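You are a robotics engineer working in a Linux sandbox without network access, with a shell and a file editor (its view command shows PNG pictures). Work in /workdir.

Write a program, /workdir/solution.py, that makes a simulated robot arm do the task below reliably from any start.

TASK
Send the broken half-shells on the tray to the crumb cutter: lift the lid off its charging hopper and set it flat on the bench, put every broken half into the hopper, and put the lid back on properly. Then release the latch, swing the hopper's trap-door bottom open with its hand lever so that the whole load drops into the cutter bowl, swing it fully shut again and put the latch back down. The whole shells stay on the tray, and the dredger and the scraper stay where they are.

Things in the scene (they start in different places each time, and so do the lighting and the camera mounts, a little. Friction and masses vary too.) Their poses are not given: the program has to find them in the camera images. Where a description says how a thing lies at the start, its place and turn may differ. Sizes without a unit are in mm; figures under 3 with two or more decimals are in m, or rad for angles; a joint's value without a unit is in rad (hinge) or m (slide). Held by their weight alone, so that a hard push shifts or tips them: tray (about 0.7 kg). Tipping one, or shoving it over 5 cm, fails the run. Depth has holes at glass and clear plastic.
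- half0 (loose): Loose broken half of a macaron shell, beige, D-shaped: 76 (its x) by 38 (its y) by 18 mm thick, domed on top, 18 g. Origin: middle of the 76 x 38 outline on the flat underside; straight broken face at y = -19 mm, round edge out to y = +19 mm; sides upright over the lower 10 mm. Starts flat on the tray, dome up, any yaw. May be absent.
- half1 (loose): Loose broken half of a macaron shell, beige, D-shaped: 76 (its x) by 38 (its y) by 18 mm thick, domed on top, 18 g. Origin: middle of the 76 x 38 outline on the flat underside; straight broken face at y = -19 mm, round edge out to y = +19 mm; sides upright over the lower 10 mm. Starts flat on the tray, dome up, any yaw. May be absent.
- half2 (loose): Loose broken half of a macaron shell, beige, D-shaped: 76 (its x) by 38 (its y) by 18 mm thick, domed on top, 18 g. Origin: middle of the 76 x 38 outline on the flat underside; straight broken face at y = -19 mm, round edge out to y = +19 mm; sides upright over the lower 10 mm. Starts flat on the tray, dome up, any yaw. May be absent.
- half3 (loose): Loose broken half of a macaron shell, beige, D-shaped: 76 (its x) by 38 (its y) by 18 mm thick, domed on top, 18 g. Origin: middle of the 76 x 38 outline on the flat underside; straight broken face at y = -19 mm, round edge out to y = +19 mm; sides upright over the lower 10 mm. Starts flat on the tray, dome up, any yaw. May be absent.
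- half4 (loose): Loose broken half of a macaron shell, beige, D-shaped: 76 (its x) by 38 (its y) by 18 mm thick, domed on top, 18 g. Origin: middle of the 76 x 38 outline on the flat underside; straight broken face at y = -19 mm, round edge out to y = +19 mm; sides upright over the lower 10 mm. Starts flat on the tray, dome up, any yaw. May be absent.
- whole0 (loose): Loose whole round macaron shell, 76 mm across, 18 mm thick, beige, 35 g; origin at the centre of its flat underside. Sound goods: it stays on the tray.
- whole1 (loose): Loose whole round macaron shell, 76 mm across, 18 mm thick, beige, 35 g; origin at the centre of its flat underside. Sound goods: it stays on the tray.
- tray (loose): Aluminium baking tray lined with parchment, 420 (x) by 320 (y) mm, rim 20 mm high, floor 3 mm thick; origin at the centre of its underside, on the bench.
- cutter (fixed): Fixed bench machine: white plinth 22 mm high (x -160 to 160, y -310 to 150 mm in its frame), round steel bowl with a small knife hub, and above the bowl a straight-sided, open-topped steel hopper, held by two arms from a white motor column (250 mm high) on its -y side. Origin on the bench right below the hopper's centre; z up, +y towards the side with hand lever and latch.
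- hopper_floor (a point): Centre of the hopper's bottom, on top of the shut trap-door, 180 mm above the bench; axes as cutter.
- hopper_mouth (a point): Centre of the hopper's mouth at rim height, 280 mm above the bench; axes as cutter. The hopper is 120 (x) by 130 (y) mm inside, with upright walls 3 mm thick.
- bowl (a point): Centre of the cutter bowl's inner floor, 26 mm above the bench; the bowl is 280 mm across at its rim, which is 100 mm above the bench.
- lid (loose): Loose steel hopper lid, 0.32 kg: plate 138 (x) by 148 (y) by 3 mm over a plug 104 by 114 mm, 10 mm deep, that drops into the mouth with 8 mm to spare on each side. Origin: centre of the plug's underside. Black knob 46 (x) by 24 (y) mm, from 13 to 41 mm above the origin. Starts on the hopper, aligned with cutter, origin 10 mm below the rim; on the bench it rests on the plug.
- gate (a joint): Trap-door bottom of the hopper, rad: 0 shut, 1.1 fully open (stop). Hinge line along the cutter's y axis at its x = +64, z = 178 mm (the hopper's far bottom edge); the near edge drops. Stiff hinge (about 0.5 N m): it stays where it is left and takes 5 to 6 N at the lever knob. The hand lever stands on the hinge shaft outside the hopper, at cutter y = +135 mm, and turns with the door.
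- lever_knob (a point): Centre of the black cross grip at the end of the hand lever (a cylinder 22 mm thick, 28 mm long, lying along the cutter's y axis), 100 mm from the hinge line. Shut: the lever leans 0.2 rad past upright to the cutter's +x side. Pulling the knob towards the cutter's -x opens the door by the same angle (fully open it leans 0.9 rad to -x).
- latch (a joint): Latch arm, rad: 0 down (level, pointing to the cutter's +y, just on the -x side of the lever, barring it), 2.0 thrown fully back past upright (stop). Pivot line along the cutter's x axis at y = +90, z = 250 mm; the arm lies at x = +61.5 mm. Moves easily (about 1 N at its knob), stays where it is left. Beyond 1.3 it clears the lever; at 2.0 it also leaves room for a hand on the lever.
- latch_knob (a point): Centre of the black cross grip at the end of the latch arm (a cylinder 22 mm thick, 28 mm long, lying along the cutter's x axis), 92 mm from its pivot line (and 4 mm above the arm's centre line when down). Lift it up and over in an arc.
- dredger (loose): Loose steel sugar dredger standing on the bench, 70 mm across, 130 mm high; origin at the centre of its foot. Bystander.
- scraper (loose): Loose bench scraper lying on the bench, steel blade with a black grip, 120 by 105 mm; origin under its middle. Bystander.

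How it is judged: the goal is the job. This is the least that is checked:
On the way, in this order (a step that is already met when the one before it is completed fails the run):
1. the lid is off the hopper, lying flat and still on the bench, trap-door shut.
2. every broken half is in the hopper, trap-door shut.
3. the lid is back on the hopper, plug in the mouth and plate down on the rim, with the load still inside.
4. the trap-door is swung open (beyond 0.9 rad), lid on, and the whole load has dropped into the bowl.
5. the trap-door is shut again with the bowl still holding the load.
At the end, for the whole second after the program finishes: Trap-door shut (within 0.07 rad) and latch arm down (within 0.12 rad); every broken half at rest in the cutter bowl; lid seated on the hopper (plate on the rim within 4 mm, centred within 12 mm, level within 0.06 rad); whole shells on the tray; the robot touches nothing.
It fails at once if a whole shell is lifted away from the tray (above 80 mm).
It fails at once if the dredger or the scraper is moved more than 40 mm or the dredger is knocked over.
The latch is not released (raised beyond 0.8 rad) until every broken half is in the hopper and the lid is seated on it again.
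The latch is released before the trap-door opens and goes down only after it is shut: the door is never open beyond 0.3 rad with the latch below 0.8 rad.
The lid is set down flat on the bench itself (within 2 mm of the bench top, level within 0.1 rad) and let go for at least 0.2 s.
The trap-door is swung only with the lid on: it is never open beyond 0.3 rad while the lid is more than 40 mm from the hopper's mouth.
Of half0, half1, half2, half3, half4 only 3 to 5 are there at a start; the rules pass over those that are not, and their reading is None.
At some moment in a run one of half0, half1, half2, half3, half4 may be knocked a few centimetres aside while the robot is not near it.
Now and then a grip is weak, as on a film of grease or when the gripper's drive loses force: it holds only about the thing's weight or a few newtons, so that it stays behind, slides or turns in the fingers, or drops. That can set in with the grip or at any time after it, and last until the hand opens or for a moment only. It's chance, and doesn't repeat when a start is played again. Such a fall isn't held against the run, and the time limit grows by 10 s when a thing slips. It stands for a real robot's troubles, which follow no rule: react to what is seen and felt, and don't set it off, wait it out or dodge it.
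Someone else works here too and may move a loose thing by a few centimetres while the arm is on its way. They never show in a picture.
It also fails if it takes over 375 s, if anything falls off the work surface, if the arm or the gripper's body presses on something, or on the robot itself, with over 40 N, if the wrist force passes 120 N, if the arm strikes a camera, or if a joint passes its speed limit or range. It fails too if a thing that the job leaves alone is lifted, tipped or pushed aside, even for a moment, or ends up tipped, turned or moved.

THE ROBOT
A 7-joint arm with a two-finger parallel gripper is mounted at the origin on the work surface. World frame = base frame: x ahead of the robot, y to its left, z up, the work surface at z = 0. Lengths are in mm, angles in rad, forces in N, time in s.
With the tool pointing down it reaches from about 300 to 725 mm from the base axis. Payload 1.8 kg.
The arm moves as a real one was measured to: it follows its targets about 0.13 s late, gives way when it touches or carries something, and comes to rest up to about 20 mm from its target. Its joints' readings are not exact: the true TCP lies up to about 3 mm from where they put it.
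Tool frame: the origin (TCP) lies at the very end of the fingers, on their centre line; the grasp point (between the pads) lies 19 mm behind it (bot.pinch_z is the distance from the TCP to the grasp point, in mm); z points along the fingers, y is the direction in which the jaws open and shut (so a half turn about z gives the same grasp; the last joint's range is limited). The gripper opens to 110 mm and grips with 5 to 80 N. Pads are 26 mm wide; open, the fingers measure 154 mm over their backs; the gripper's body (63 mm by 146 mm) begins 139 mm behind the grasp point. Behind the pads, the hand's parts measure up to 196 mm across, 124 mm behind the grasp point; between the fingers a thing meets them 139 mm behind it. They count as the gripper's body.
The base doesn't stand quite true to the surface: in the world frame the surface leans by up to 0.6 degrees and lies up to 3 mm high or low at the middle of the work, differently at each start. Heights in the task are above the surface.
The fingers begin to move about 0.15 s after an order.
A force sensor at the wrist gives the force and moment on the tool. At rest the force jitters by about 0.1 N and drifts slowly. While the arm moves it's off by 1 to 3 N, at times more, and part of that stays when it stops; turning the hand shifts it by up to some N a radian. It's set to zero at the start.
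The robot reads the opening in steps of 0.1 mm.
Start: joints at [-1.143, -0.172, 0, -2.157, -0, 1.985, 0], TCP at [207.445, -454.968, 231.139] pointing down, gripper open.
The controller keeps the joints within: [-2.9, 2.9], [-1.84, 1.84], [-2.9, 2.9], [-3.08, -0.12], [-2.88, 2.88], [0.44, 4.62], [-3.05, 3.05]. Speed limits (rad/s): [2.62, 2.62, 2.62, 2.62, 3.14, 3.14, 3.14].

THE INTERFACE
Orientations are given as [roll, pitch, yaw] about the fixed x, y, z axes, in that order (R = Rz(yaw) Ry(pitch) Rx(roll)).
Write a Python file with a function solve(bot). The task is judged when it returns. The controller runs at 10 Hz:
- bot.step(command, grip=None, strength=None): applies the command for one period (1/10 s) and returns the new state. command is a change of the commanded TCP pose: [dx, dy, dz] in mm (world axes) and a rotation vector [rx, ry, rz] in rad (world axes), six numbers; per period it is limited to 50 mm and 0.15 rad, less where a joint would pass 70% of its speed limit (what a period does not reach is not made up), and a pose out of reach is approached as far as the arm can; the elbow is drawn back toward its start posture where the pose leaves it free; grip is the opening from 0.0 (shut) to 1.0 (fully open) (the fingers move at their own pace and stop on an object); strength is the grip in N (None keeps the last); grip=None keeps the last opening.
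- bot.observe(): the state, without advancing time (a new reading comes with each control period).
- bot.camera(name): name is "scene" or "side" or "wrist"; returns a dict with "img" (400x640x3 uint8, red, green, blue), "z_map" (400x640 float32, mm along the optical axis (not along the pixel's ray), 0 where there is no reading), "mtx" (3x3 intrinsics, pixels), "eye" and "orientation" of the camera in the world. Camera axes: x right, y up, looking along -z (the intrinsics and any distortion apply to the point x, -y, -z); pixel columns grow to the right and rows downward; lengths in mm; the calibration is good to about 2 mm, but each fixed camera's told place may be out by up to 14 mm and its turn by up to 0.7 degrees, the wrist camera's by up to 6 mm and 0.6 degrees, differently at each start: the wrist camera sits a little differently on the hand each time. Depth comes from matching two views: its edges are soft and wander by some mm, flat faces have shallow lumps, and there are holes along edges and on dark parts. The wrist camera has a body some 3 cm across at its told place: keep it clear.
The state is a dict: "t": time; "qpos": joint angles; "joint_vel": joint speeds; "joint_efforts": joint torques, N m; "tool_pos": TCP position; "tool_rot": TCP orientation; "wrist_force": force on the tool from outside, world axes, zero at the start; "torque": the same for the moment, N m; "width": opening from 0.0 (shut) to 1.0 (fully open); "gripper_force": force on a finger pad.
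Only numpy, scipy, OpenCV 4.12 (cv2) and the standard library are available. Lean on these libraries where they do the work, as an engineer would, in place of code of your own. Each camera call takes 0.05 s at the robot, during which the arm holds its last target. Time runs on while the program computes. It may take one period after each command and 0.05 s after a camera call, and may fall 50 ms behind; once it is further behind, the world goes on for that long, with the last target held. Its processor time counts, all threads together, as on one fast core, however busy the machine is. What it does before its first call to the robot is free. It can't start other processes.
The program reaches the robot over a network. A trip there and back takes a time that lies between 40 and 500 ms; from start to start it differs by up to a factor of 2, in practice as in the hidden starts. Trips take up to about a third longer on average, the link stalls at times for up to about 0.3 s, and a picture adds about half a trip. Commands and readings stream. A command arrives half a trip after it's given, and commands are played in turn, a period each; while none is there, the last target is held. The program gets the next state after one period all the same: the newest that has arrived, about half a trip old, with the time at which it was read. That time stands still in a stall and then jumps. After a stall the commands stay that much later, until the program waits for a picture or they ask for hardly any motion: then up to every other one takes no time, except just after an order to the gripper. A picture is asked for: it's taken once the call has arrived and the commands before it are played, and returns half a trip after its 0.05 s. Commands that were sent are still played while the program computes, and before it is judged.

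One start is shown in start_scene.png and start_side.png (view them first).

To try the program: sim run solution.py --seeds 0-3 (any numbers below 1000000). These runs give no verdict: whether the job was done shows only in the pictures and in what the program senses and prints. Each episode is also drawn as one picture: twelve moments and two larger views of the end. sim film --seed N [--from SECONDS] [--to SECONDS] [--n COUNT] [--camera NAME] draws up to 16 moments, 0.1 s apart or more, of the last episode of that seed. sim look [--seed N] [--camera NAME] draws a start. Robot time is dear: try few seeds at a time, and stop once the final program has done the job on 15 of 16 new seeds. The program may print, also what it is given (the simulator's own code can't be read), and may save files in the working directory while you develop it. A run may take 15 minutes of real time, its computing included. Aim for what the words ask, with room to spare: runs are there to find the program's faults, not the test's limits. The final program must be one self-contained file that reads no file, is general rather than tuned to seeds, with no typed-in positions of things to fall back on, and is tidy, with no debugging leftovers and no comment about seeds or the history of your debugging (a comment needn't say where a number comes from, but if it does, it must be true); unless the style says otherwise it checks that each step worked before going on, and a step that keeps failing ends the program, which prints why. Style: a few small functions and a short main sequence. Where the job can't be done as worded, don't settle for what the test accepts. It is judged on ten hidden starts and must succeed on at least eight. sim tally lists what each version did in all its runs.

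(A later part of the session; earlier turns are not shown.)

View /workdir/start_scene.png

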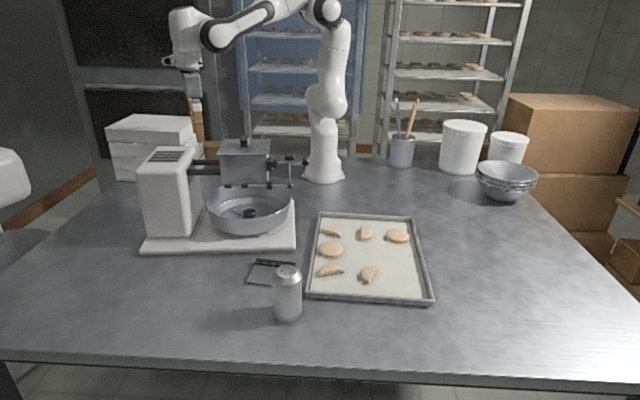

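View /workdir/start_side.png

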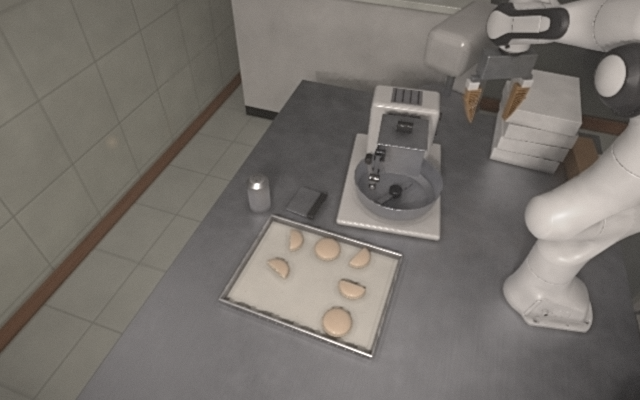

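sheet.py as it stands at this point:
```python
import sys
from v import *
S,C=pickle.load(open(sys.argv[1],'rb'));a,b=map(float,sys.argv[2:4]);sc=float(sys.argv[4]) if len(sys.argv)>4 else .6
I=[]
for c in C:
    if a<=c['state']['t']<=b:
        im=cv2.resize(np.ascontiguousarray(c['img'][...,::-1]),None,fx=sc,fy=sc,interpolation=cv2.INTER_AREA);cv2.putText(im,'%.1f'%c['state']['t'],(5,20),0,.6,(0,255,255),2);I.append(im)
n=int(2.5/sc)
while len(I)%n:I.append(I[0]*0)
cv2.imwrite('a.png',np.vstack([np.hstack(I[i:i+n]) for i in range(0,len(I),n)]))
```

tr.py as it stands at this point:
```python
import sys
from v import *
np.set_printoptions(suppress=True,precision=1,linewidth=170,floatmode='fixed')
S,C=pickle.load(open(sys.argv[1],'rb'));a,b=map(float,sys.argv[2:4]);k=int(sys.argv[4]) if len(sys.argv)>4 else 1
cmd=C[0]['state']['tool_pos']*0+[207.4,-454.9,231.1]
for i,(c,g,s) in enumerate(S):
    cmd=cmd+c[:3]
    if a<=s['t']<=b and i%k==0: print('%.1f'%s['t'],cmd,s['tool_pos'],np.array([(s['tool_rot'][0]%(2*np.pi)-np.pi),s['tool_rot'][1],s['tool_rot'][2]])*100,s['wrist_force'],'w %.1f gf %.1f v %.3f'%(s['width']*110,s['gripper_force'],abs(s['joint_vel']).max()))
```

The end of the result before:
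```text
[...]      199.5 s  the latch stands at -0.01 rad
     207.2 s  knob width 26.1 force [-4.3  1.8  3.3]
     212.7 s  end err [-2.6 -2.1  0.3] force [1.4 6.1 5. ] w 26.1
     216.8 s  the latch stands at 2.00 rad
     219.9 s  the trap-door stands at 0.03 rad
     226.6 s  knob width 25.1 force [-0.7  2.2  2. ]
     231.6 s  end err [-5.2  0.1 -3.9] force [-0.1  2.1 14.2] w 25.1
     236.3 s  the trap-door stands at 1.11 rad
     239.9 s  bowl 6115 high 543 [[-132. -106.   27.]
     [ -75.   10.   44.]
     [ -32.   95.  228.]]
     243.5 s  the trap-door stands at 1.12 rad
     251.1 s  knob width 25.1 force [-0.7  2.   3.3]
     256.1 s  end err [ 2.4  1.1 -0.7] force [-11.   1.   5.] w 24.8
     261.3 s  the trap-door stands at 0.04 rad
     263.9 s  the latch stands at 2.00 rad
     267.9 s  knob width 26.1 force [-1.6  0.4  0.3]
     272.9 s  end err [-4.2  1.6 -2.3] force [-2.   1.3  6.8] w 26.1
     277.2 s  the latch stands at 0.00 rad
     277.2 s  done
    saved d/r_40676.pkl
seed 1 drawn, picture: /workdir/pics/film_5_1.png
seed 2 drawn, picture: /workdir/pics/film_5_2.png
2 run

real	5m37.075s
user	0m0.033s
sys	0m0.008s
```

```bash
cd /workdir; python3 sheet.py d/r_40676.pkl 155 280 .8;python3 tr.py d/r_40676.pkl 109 135 2; cp a.png b.png;  python3 sheet.py d/r_36168.pkl 110 127 1
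```

View /workdir/b.png

View /workdir/a.png

```text
109.1 [ 442.6 -365.6  324.7] [ 449.4 -366.3  312.4] [-0.8 -1.8  3.6] [-0.4  0.6  0.4] w 43.8 gf 0.0 v 0.173
109.3 [ 442.1 -366.3  327.7] [ 448.2 -363.5  318.8] [-0.6 -1.2  4.0] [ 0.1  0.8 -0.5] w 43.8 gf 0.0 v 0.082
109.5 [ 442.6 -369.0  339.7] [ 447.0 -361.3  320.5] [-0.3 -0.6  4.3] [ 0.3  0.5 -1.0] w 43.8 gf 0.0 v 0.065
109.7 [ 443.8 -369.5  351.7] [ 445.7 -362.7  328.8] [-0.4 -0.7  4.0] [ 0.1  0.2 -0.5] w 43.8 gf 0.0 v 0.161
109.9 [ 445.0 -366.8  354.7] [ 445.1 -364.2  343.3] [-0.7 -1.0  3.7] [-0.1  0.9  0.3] w 43.8 gf 0.0 v 0.180
110.1 [ 445.1 -360.9  354.7] [ 446.1 -361.6  351.4] [-0.4 -0.7  4.1] [-0.2  0.5  0.6] w 43.8 gf 0.0 v 0.098
110.3 [ 444.1 -330.9  354.0] [ 448.2 -358.3  350.4] [ 0.1 -0.0  4.6] [-0.2  0.1 -0.5] w 82.4 gf 0.0 v 0.056
110.5 [ 443.3 -277.0  354.0] [ 454.3 -344.7  349.3] [0.6 0.3 6.3] [-1.2 -0.8 -0.6] w 109.5 gf 0.0 v 0.182
110.7 [ 442.4 -217.0  354.0] [ 459.0 -300.2  349.0] [ 1.2  1.2 10.2] [-0.2 -0.8 -0.6] w 110.0 gf 0.0 v 0.473
110.9 [ 441.5 -157.1  354.0] [ 458.2 -236.4  353.2] [ 0.6  2.1 15.6] [ 0.8  1.4 -1.1] w 110.0 gf 0.0 v 0.515
111.1 [440.6 -97.2 354.0] [ 452.3 -175.5  355.3] [-0.8  3.2 21.0] [-0.1  0.6  0.0] w 110.0 gf 0.0 v 0.411
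111.3 [439.7 -37.3 354.0] [ 448.4 -115.6  354.3] [-1.2  3.5 26.0] [-1.1  0.5  1.1] w 110.0 gf 0.0 v 0.309
111.5 [438.8  21.7 351.5] [446.7 -58.0 352.9] [-1.3  3.5 30.9] [-0.2 -0.5  0.7] w 110.0 gf 0.0 v 0.344
111.7 [438.0  76.0 335.9] [444.3   4.4 350.8] [-1.4  3.5 36.1] [ 0.1  0.5 -1.3] w 110.0 gf 0.0 v 0.365
111.9 [437.3 124.2 303.9] [442.6  58.2 341.6] [-1.7  3.3 41.1] [0.6 2.2 0.5] w 110.0 gf 0.0 v 0.361
112.1 [436.6 170.1 265.6] [439.6 108.6 315.9] [-2.5  2.5 46.3] [-0.6  1.8  1.6] w 110.0 gf 0.0 v 0.454
112.3 [435.9 216.0 227.0] [436.8 152.8 279.0] [-3.0  2.1 51.2] [-0.9 -0.1 -1.1] w 110.0 gf 0.0 v 0.528
112.5 [435.3 261.8 188.4] [434.3 200.1 238.9] [-1.7  1.7 55.9] [-1.0  1.1  1.1] w 110.0 gf 0.0 v 0.512
112.7 [434.6 306.8 150.5] [431.4 247.8 200.5] [-0.3  1.4 60.5] [ 0.6 -0.4  0.8] w 110.0 gf 0.0 v 0.513
112.9 [434.1 340.3 122.2] [428.4 288.9 160.7] [-0.8  1.4 65.3] [0.1 1.5 0.1] w 110.0 gf 0.0 v 0.565
113.1 [433.9 352.6 111.9] [424.5 324.1 128.1] [-0.6  1.9 69.4] [-0.2  1.9 -0.8] w 110.0 gf 0.0 v 0.507
113.3 [437.9 353.4 111.1] [422.8 347.7 108.9] [ 0.6  2.5 71.8] [-0.1  2.3 -0.8] w 110.0 gf 0.0 v 0.211
113.5 [444.6 353.4 111.1] [427.8 351.3 106.4] [ 0.8  2.0 71.7] [-0.6  0.7 -0.4] w 110.0 gf 0.0 v 0.183
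113.7 [441.5 357.5 111.2] [436.5 350.0 108.1] [ 0.1  0.6 70.9] [-0.4  0.6 -0.0] w 110.0 gf 0.0 v 0.164
113.9 [436.1 359.0 110.2] [437.1 352.3 109.1] [-0.3  0.3 71.3] [-0.2  1.3  0.2] w 110.0 gf 0.0 v 0.168
114.1 [440.8 356.7 109.6] [433.7 356.2 108.5] [-0.6  0.4 72.3] [-0.8  1.2 -0.1] w 110.0 gf 0.0 v 0.146
114.3 [446.5 355.6 110.1] [435.2 353.9 107.8] [-0.9  0.6 72.0] [-0.5  0.9 -0.3] w 110.0 gf 0.0 v 0.148
114.5 [441.6 360.8 110.3] [441.1 348.8 107.6] [-1.3  0.3 70.7] [0.0 0.4 0.2] w 110.0 gf 0.0 v 0.126
115.0 [437.5 361.5 109.0] [435.4 357.6 108.1] [-1.7  0.1 72.8] [-0.7  1.2 -0.0] w 110.0 gf 0.0 v 0.013
115.2 [443.3 356.2 103.8] [437.3 355.2 107.9] [-1.8  0.1 72.3] [-0.7  1.3  0.5] w 103.2 gf 0.0 v 0.094
115.4 [443.8 358.6  89.7] [442.1 348.9 106.1] [-1.7  0.3 71.4] [-1.2  1.1  0.6] w 57.9 gf 0.0 v 0.120
115.6 [435.7 366.3  70.6] [446.9 349.0  96.4] [-1.3 -0.2 71.3] [ 0.0 -0.1  1.0] w 56.1 gf 0.0 v 0.184
115.8 [435.3 365.9  53.2] [440.5 357.2  77.1] [-0.6  0.1 72.8] [-0.9  1.5 -0.5] w 55.9 gf 0.0 v 0.199
116.0 [439.1 361.8  43.5] [435.6 361.5  57.6] [-0.1  0.5 73.7] [-1.2  1.5  0.3] w 55.9 gf 0.0 v 0.180
116.2 [440.4 356.7  41.6] [437.4 359.3  44.9] [ 0.1  0.5 73.1] [-1.3  1.5 -0.8] w 55.9 gf 0.0 v 0.118
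116.4 [434.0 362.0  41.6] [442.8 352.6  40.1] [-0.2  0.1 72.2] [-0.5  0.3 -0.5] w 55.9 gf 0.0 v 0.059
116.6 [429.9 367.0  41.6] [440.1 354.7  39.1] [-0.3  0.2 72.9] [-0.6  0.8 -0.4] w 55.9 gf 0.0 v 0.102
116.8 [436.6 360.5  41.7] [433.6 362.4  39.1] [ 0.0  0.2 74.0] [-0.7  1.4 -0.3] w 55.9 gf 0.0 v 0.086
117.0 [440.1 353.9  41.9] [435.8 359.9  38.8] [-0.1  0.2 73.4] [-0.3  0.8 -0.1] w 55.9 gf 0.0 v 0.096
117.2 [433.3 359.5  42.1] [443.5 351.3  38.6] [-0.5  0.1 72.3] [-0.1  0.5 -0.4] w 55.9 gf 0.0 v 0.061
117.4 [427.1 366.5  42.6] [441.4 352.3  37.8] [-0.2  0.2 72.7] [0.2 0.1 0.3] w 55.9 gf 0.0 v 0.082
117.6 [433.3 360.9  43.3] [433.3 361.8  37.6] [ 0.3  0.2 74.2] [-0.9  0.9  0.0] w 55.9 gf 0.0 v 0.086
117.8 [439.7 352.9  43.6] [433.4 361.9  37.5] [ 0.2  0.2 74.2] [-1.3  1.4  0.2] w 55.9 gf 0.0 v 0.083
118.0 [433.9 356.8  44.0] [441.9 352.4  37.4] [-0.3  0.1 72.3] [0.5 1.0 0.1] w 55.9 gf 0.0 v 0.086
118.2 [425.9 364.8  44.6] [442.9 350.9  37.3] [-0.3  0.1 72.6] [-0.5 -0.0 -0.3] w 55.9 gf 0.0 v 0.048
118.4 [429.8 361.3  45.3] [436.3 358.9  37.2] [ 0.2  0.1 74.0] [-0.7  0.7 -0.3] w 55.9 gf 0.0 v 0.100
118.6 [437.4 353.3  45.7] [433.1 362.8  37.5] [ 0.3  0.1 74.7] [-1.0  1.5 -0.4] w 55.9 gf 0.0 v 0.036
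118.8 [433.8 353.6  45.8] [439.5 355.5  38.1] [-0.1 -0.0 73.2] [0.1 0.7 0.0] w 55.9 gf 0.0 v 0.099
119.0 [425.8 361.6  46.0] [442.6 350.7  38.2] [-0.4  0.0 72.4] [0.0 0.3 0.0] w 55.9 gf 0.0 v 0.024
119.2 [427.0 362.0  46.5] [437.3 355.0  38.2] [-0.0  0.1 73.6] [-0.2  0.3 -0.2] w 55.9 gf 0.0 v 0.082
119.4 [435.0 354.0  46.7] [432.7 360.1  38.8] [ 0.1  0.1 74.6] [-0.8  1.3 -0.3] w 55.9 gf 0.0 v 0.007
119.8 [432.2 355.2  45.7] [441.3 350.0  39.3] [-0.4 -0.0 72.5] [-0.3  0.6 -0.0] w 55.9 gf 0.0 v 0.009
120.0 [424.2 363.2  41.9] [440.7 350.3  39.1] [-0.4  0.0 72.7] [-0.5  0.5 -0.1] w 55.9 gf 0.0 v 0.041
120.2 [426.1 362.9  37.5] [434.2 355.8  37.5] [ 0.1  0.2 74.1] [-0.6  0.6 -0.1] w 55.9 gf 0.0 v 0.063
120.4 [434.1 354.9  33.2] [429.7 359.5  35.0] [ 0.2 -0.1 75.0] [-0.4  1.0 -0.1] w 55.9 gf 0.0 v 0.058
120.6 [435.1 354.6  28.8] [433.1 354.2  33.1] [-0.0 -0.3 74.0] [-0.3  0.9 -0.6] w 55.9 gf 0.0 v 0.081
120.8 [427.7 362.6  24.5] [436.2 349.2  31.5] [-0.2 -0.2 73.0] [-0.2  1.1 -0.0] w 55.9 gf 0.0 v 0.027
121.0 [428.9 365.0  20.2] [433.7 351.9  27.6] [-0.1 -0.1 73.6] [ 0.2  0.9 -0.3] w 55.9 gf 0.0 v 0.054
121.2 [436.8 357.5  15.8] [430.8 357.1  22.7] [ 0.1 -0.3 74.5] [-0.4  1.7  0.2] w 55.9 gf 0.0 v 0.063
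121.4 [437.4 355.9  11.5] [433.3 354.7  17.9] [-0.0 -0.3 73.9] [-0.7  0.9  0.1] w 55.9 gf 0.0 v 0.062
121.6 [430.9 363.4   7.1] [436.3 349.8  13.4] [-0.2  0.0 73.0] [0.0 0.9 0.2] w 55.9 gf 0.0 v 0.044
121.8 [431.5 366.7   2.8] [434.7 351.7   9.3] [-0.0  0.1 73.3] [-0.4  0.9 -0.1] w 55.9 gf 0.0 v 0.055
122.0 [438.4 359.8  -1.6] [432.3 356.9   5.0] [ 0.1 -0.3 74.2] [-0.1  1.4 -0.4] w 55.9 gf 0.0 v 0.065
122.2 [439.9 356.9  10.0] [432.9 356.9   3.1] [ 0.3 -0.4 73.7] [-2.6  1.5  4.9] w 55.9 gf 2.5 v 0.041
122.4 [439.9 356.9  10.0] [434.6 357.1   4.0] [ 0.5 -0.6 73.2] [-1.2  1.8  1.2] w 55.9 gf 0.4 v 0.026
122.6 [439.9 356.9  10.0] [439.0 354.1   4.9] [ 0.2 -0.9 72.4] [-0.1  1.1  0.2] w 51.2 gf 0.0 v 0.023
122.8 [439.9 356.9  10.0] [439.6 353.5   5.0] [ 0.2 -0.9 72.3] [-0.5  1.0  0.3] w 34.6 gf 20.0 v 0.004
123.0 [438.2 357.6  12.2] [439.7 353.5   5.0] [ 0.2 -0.9 72.3] [-0.4  1.1 -0.0] w 34.6 gf 20.0 v 0.001
123.2 [436.9 358.2  27.5] [439.9 353.7   5.3] [ 0.2 -0.9 72.3] [-0.6  0.9 -0.7] w 34.6 gf 20.0 v 0.024
123.4 [436.2 358.0  42.8] [441.0 354.6  10.9] [ 0.2 -0.4 72.3] [ 0.2  1.2 -0.7] w 34.6 gf 20.0 v 0.181
123.6 [435.0 357.3  46.0] [442.6 355.6  27.1] [ 0.1 -0.5 72.3] [0.0 0.6 0.1] w 34.6 gf 20.0 v 0.162
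123.8 [432.0 357.2  61.9] [443.3 356.0  38.9] [ 0.1 -1.0 72.3] [-0.1  0.5 -0.5] w 34.6 gf 20.0 v 0.066
124.0 [431.0 356.6 104.6] [440.5 354.3  45.4] [ 0.1 -0.3 72.4] [-0.9  0.9 -1.3] w 34.6 gf 20.0 v 0.223
124.2 [431.2 345.5 154.4] [438.1 352.9  75.3] [ 0.0  0.9 70.8] [-0.3  0.4 -0.6] w 34.6 gf 20.0 v 0.556
124.4 [431.8 309.9 187.7] [438.7 349.5 129.5] [-0.2  0.6 67.2] [-1.0  2.6 -1.6] w 34.6 gf 20.0 v 0.574
124.6 [432.8 256.8 208.3] [440.3 324.6 176.1] [-0.4  0.2 62.7] [-1.2  2.1 -0.3] w 34.6 gf 20.0 v 0.440
124.8 [433.8 200.9 226.9] [445.2 279.3 201.0] [ 0.0  0.5 56.1] [-0.7  1.2 -1.4] w 34.6 gf 20.0 v 0.429
125.0 [434.8 144.9 245.5] [446.3 222.6 217.2] [ 1.3  1.1 50.5] [-0.3 -0.3 -1.2] w 34.6 gf 20.0 v 0.427
125.2 [435.8  89.0 264.0] [445.7 163.4 236.3] [ 1.9  1.2 45.6] [0.2 1.9 0.4] w 34.6 gf 20.0 v 0.379
125.4 [436.7  33.1 282.6] [445.2 109.2 254.9] [ 1.9  1.0 41.3] [-0.9  0.0  0.3] w 34.6 gf 20.0 v 0.321
125.6 [437.7 -22.9 301.1] [443.8  52.7 271.3] [ 2.0  0.6 36.9] [-1.0  0.9 -0.1] w 34.6 gf 20.0 v 0.346
125.8 [438.7 -79.2 317.3] [441.6  -5.3 287.7] [ 2.2  0.3 32.3] [-0.1 -0.0 -0.7] w 34.6 gf 20.0 v 0.356
126.0 [ 439.8 -136.8  325.8] [441.4 -58.2 304.9] [ 2.3 -0.5 28.2] [-0.4 -0.4 -0.1] w 34.6 gf 20.0 v 0.353
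126.2 [ 440.8 -195.5  327.4] [ 438.9 -113.1  319.9] [ 2.5 -2.0 23.8] [-1.1  0.3  1.8] w 34.6 gf 20.0 v 0.385
126.4 [ 441.9 -254.4  327.4] [ 437.8 -171.4  324.8] [ 2.0 -2.6 19.5] [ 0.3  1.0 -1.0] w 34.6 gf 20.0 v 0.404
126.6 [ 442.9 -313.3  327.4] [ 435.3 -236.7  323.3] [ 0.3 -1.2 15.1] [0.3 1.2 0.5] w 34.6 gf 20.0 v 0.476
126.8 [ 443.9 -366.4  327.4] [ 435.8 -293.2  322.5] [-0.2 -0.9 10.8] [ 0.6  2.4 -1.5] w 34.6 gf 20.0 v 0.574
127.0 [ 444.4 -395.9  327.4] [ 436.4 -348.2  322.5] [-0.2 -0.8  6.3] [-0.5  0.1 -0.8] w 34.6 gf 20.0 v 0.621
127.2 [ 444.5 -401.7  327.4] [ 437.1 -389.0  321.3] [-0.5  0.1  3.2] [-0.5 -0.1  0.1] w 34.6 gf 20.0 v 0.440
127.4 [ 452.4 -401.7  319.1] [ 439.6 -405.2  319.5] [-0.9  1.2  2.1] [-0.4  0.2 -0.2] w 34.6 gf 20.0 v 0.180
127.6 [ 452.6 -401.7  304.5] [ 446.4 -402.6  317.1] [-0.3  1.1  2.8] [0.2 1.1 0.2] w 34.6 gf 20.0 v 0.194
127.8 [ 448.3 -403.6  302.4] [ 448.7 -401.5  308.0] [0.5 1.7 3.1] [ 0.3  0.6 -0.2] w 34.6 gf 20.0 v 0.163
128.0 [ 448.3 -403.5  302.4] [ 447.8 -404.1  299.8] [0.8 1.6 2.7] [ 0.0  0.8 -0.7] w 34.6 gf 20.0 v 0.152
128.1 [ 453.5 -401.2  301.0] [ 447.6 -405.8  298.3] [0.8 1.3 2.4] [-0.0  0.2 -0.5] w 34.6 gf 20.0 v 0.145
128.4 [ 451.7 -400.9  300.8] [ 451.5 -404.6  297.3] [0.9 0.6 3.0] [ 0.4  0.5 -0.4] w 34.6 gf 20.0 v 0.051
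128.6 [ 446.4 -403.1  300.7] [ 454.3 -402.6  296.9] [1.0 0.4 3.5] [ 0.4  0.7 -0.2] w 34.6 gf 20.0 v 0.118
128.8 [ 445.7 -404.1  301.1] [ 454.7 -402.6  296.2] [1.2 0.1 3.6] [ 0.2  1.0 -0.3] w 34.6 gf 20.0 v 0.119
129.0 [ 448.4 -402.2  300.9] [ 452.4 -405.2  295.1] [ 1.3 -0.3  3.0] [-0.1  0.5 -0.5] w 34.6 gf 20.0 v 0.115
129.2 [ 448.0 -400.5  301.0] [ 451.9 -405.0  295.6] [ 1.4 -0.9  2.9] [-0.1  0.5 -0.2] w 34.6 gf 20.0 v 0.108
129.4 [ 444.0 -402.8  300.7] [ 454.8 -401.7  295.9] [ 1.5 -1.1  3.7] [-0.4  0.9  0.0] w 34.6 gf 20.0 v 0.107
129.6 [ 441.8 -405.6  300.6] [ 455.3 -400.2  295.5] [ 1.2 -0.7  4.5] [ 0.3  0.6 -0.7] w 34.6 gf 20.0 v 0.080
129.8 [ 443.6 -404.8  301.0] [ 451.5 -402.8  295.3] [ 0.8 -0.3  4.4] [0.4 0.5 0.1] w 34.6 gf 20.0 v 0.089
130.0 [ 445.6 -402.0  301.1] [ 448.7 -405.5  295.5] [ 0.6 -0.4  4.0] [ 0.0  0.7 -0.1] w 34.6 gf 20.0 v 0.079
130.2 [ 444.2 -402.3  300.8] [ 449.9 -404.5  295.6] [ 0.7 -0.6  4.2] [-0.4  0.9 -0.4] w 34.6 gf 20.0 v 0.082
130.4 [ 441.9 -405.3  300.8] [ 452.4 -401.6  295.4] [ 0.6 -0.5  5.0] [-0.1  0.9 -0.2] w 34.6 gf 20.0 v 0.070
130.6 [ 441.8 -406.0  301.1] [ 451.8 -401.9  295.3] [ 0.3 -0.1  5.0] [0.5 0.6 0.0] w 34.6 gf 20.0 v 0.055
130.8 [ 443.7 -403.6  301.2] [ 449.0 -404.8  295.4] [ 0.1 -0.0  4.1] [ 0.0  0.6 -0.7] w 34.6 gf 20.0 v 0.065
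131.0 [ 444.4 -402.2  300.9] [ 448.1 -406.0  295.6] [ 0.2 -0.1  3.7] [-0.2  0.6 -0.2] w 34.6 gf 20.0 v 0.055
131.2 [ 443.2 -403.8  296.1] [ 450.1 -403.7  295.7] [ 0.3 -0.3  4.0] [-0.4  0.4 -0.7] w 34.6 gf 20.0 v 0.061
131.4 [ 441.7 -405.9  286.6] [ 451.8 -401.6  295.3] [ 0.2 -0.1  4.2] [ 0.2  0.7 -0.2] w 34.6 gf 20.0 v 0.045
131.6 [ 442.1 -405.1  277.0] [ 451.1 -403.3  291.2] [-0.1 -0.1  3.8] [-0.2  0.6 -0.3] w 34.6 gf 20.0 v 0.103
131.8 [ 443.1 -402.9  267.4] [ 448.9 -405.8  281.4] [-0.0 -0.1  3.2] [-0.3 -0.0  0.4] w 34.6 gf 20.0 v 0.132
132.0 [ 443.7 -402.7  259.1] [ 448.5 -405.1  271.3] [ 0.1 -0.1  3.3] [ 0.2  0.7 -0.5] w 34.6 gf 20.0 v 0.122
132.2 [ 442.7 -404.9  257.9] [ 450.2 -402.2  261.7] [ 0.2 -0.1  3.8] [ 0.2  0.9 -0.7] w 34.6 gf 20.0 v 0.120
132.4 [ 441.9 -406.2  257.9] [ 450.5 -401.1  254.0] [0.1 0.0 3.8] [-0.0  0.9 -0.8] w 34.6 gf 20.0 v 0.066
132.6 [ 442.2 -406.0  257.9] [ 448.9 -402.9  252.1] [ 0.1 -0.0  3.4] [ 0.2  0.4 -0.5] w 34.6 gf 20.0 v 0.042
132.8 [ 442.2 -406.0  257.9] [ 447.6 -404.6  252.2] [ 0.1 -0.1  3.0] [-0.2  0.6 -0.3] w 34.6 gf 20.0 v 0.026
133.0 [ 442.2 -406.0  257.9] [ 448.0 -404.2  252.1] [ 0.1 -0.1  3.1] [-0.1  0.6 -0.3] w 42.1 gf 0.0 v 0.023
133.2 [ 442.2 -406.0  257.9] [ 448.4 -403.8  252.1] [ 0.2 -0.2  3.2] [0.0 0.6 0.0] w 43.6 gf 0.0 v 0.021
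133.4 [ 443.2 -406.1  260.8] [ 448.3 -403.9  252.1] [ 0.2 -0.2  3.2] [-0.1  0.9 -0.0] w 43.6 gf 0.0 v 0.022
133.6 [ 443.6 -406.0  274.3] [ 448.3 -403.9  252.1] [ 0.2 -0.2  3.3] [ 0.1  0.7 -0.1] w 43.6 gf 0.0 v 0.022
133.8 [ 443.5 -406.1  298.1] [ 448.9 -403.5  253.4] [-0.1 -0.2  3.6] [ 0.4 -0.0 -0.7] w 43.6 gf 0.0 v 0.030
134.0 [ 443.5 -406.1  317.8] [ 450.9 -404.5  264.5] [-0.8 -1.0  3.7] [-0.3  0.4 -0.6] w 43.6 gf 0.0 v 0.196
134.2 [ 443.0 -405.9  325.1] [ 450.5 -404.1  288.8] [-1.0 -1.3  3.8] [ 0.0  0.9 -0.8] w 43.6 gf 0.0 v 0.304
134.4 [ 443.0 -405.9  326.1] [ 450.4 -404.2  310.4] [-1.3 -1.7  3.8] [-0.0  0.9  0.7] w 43.6 gf 0.0 v 0.204
134.6 [ 443.3 -406.1  333.6] [ 448.4 -402.7  319.9] [-1.0 -1.2  3.8] [0.3 1.0 0.0] w 43.6 gf 0.0 v 0.100
134.8 [ 445.0 -407.4  347.5] [ 446.3 -400.8  322.2] [-0.5 -0.6  3.7] [ 0.3  0.8 -0.6] w 43.6 gf 0.0 v 0.082
```

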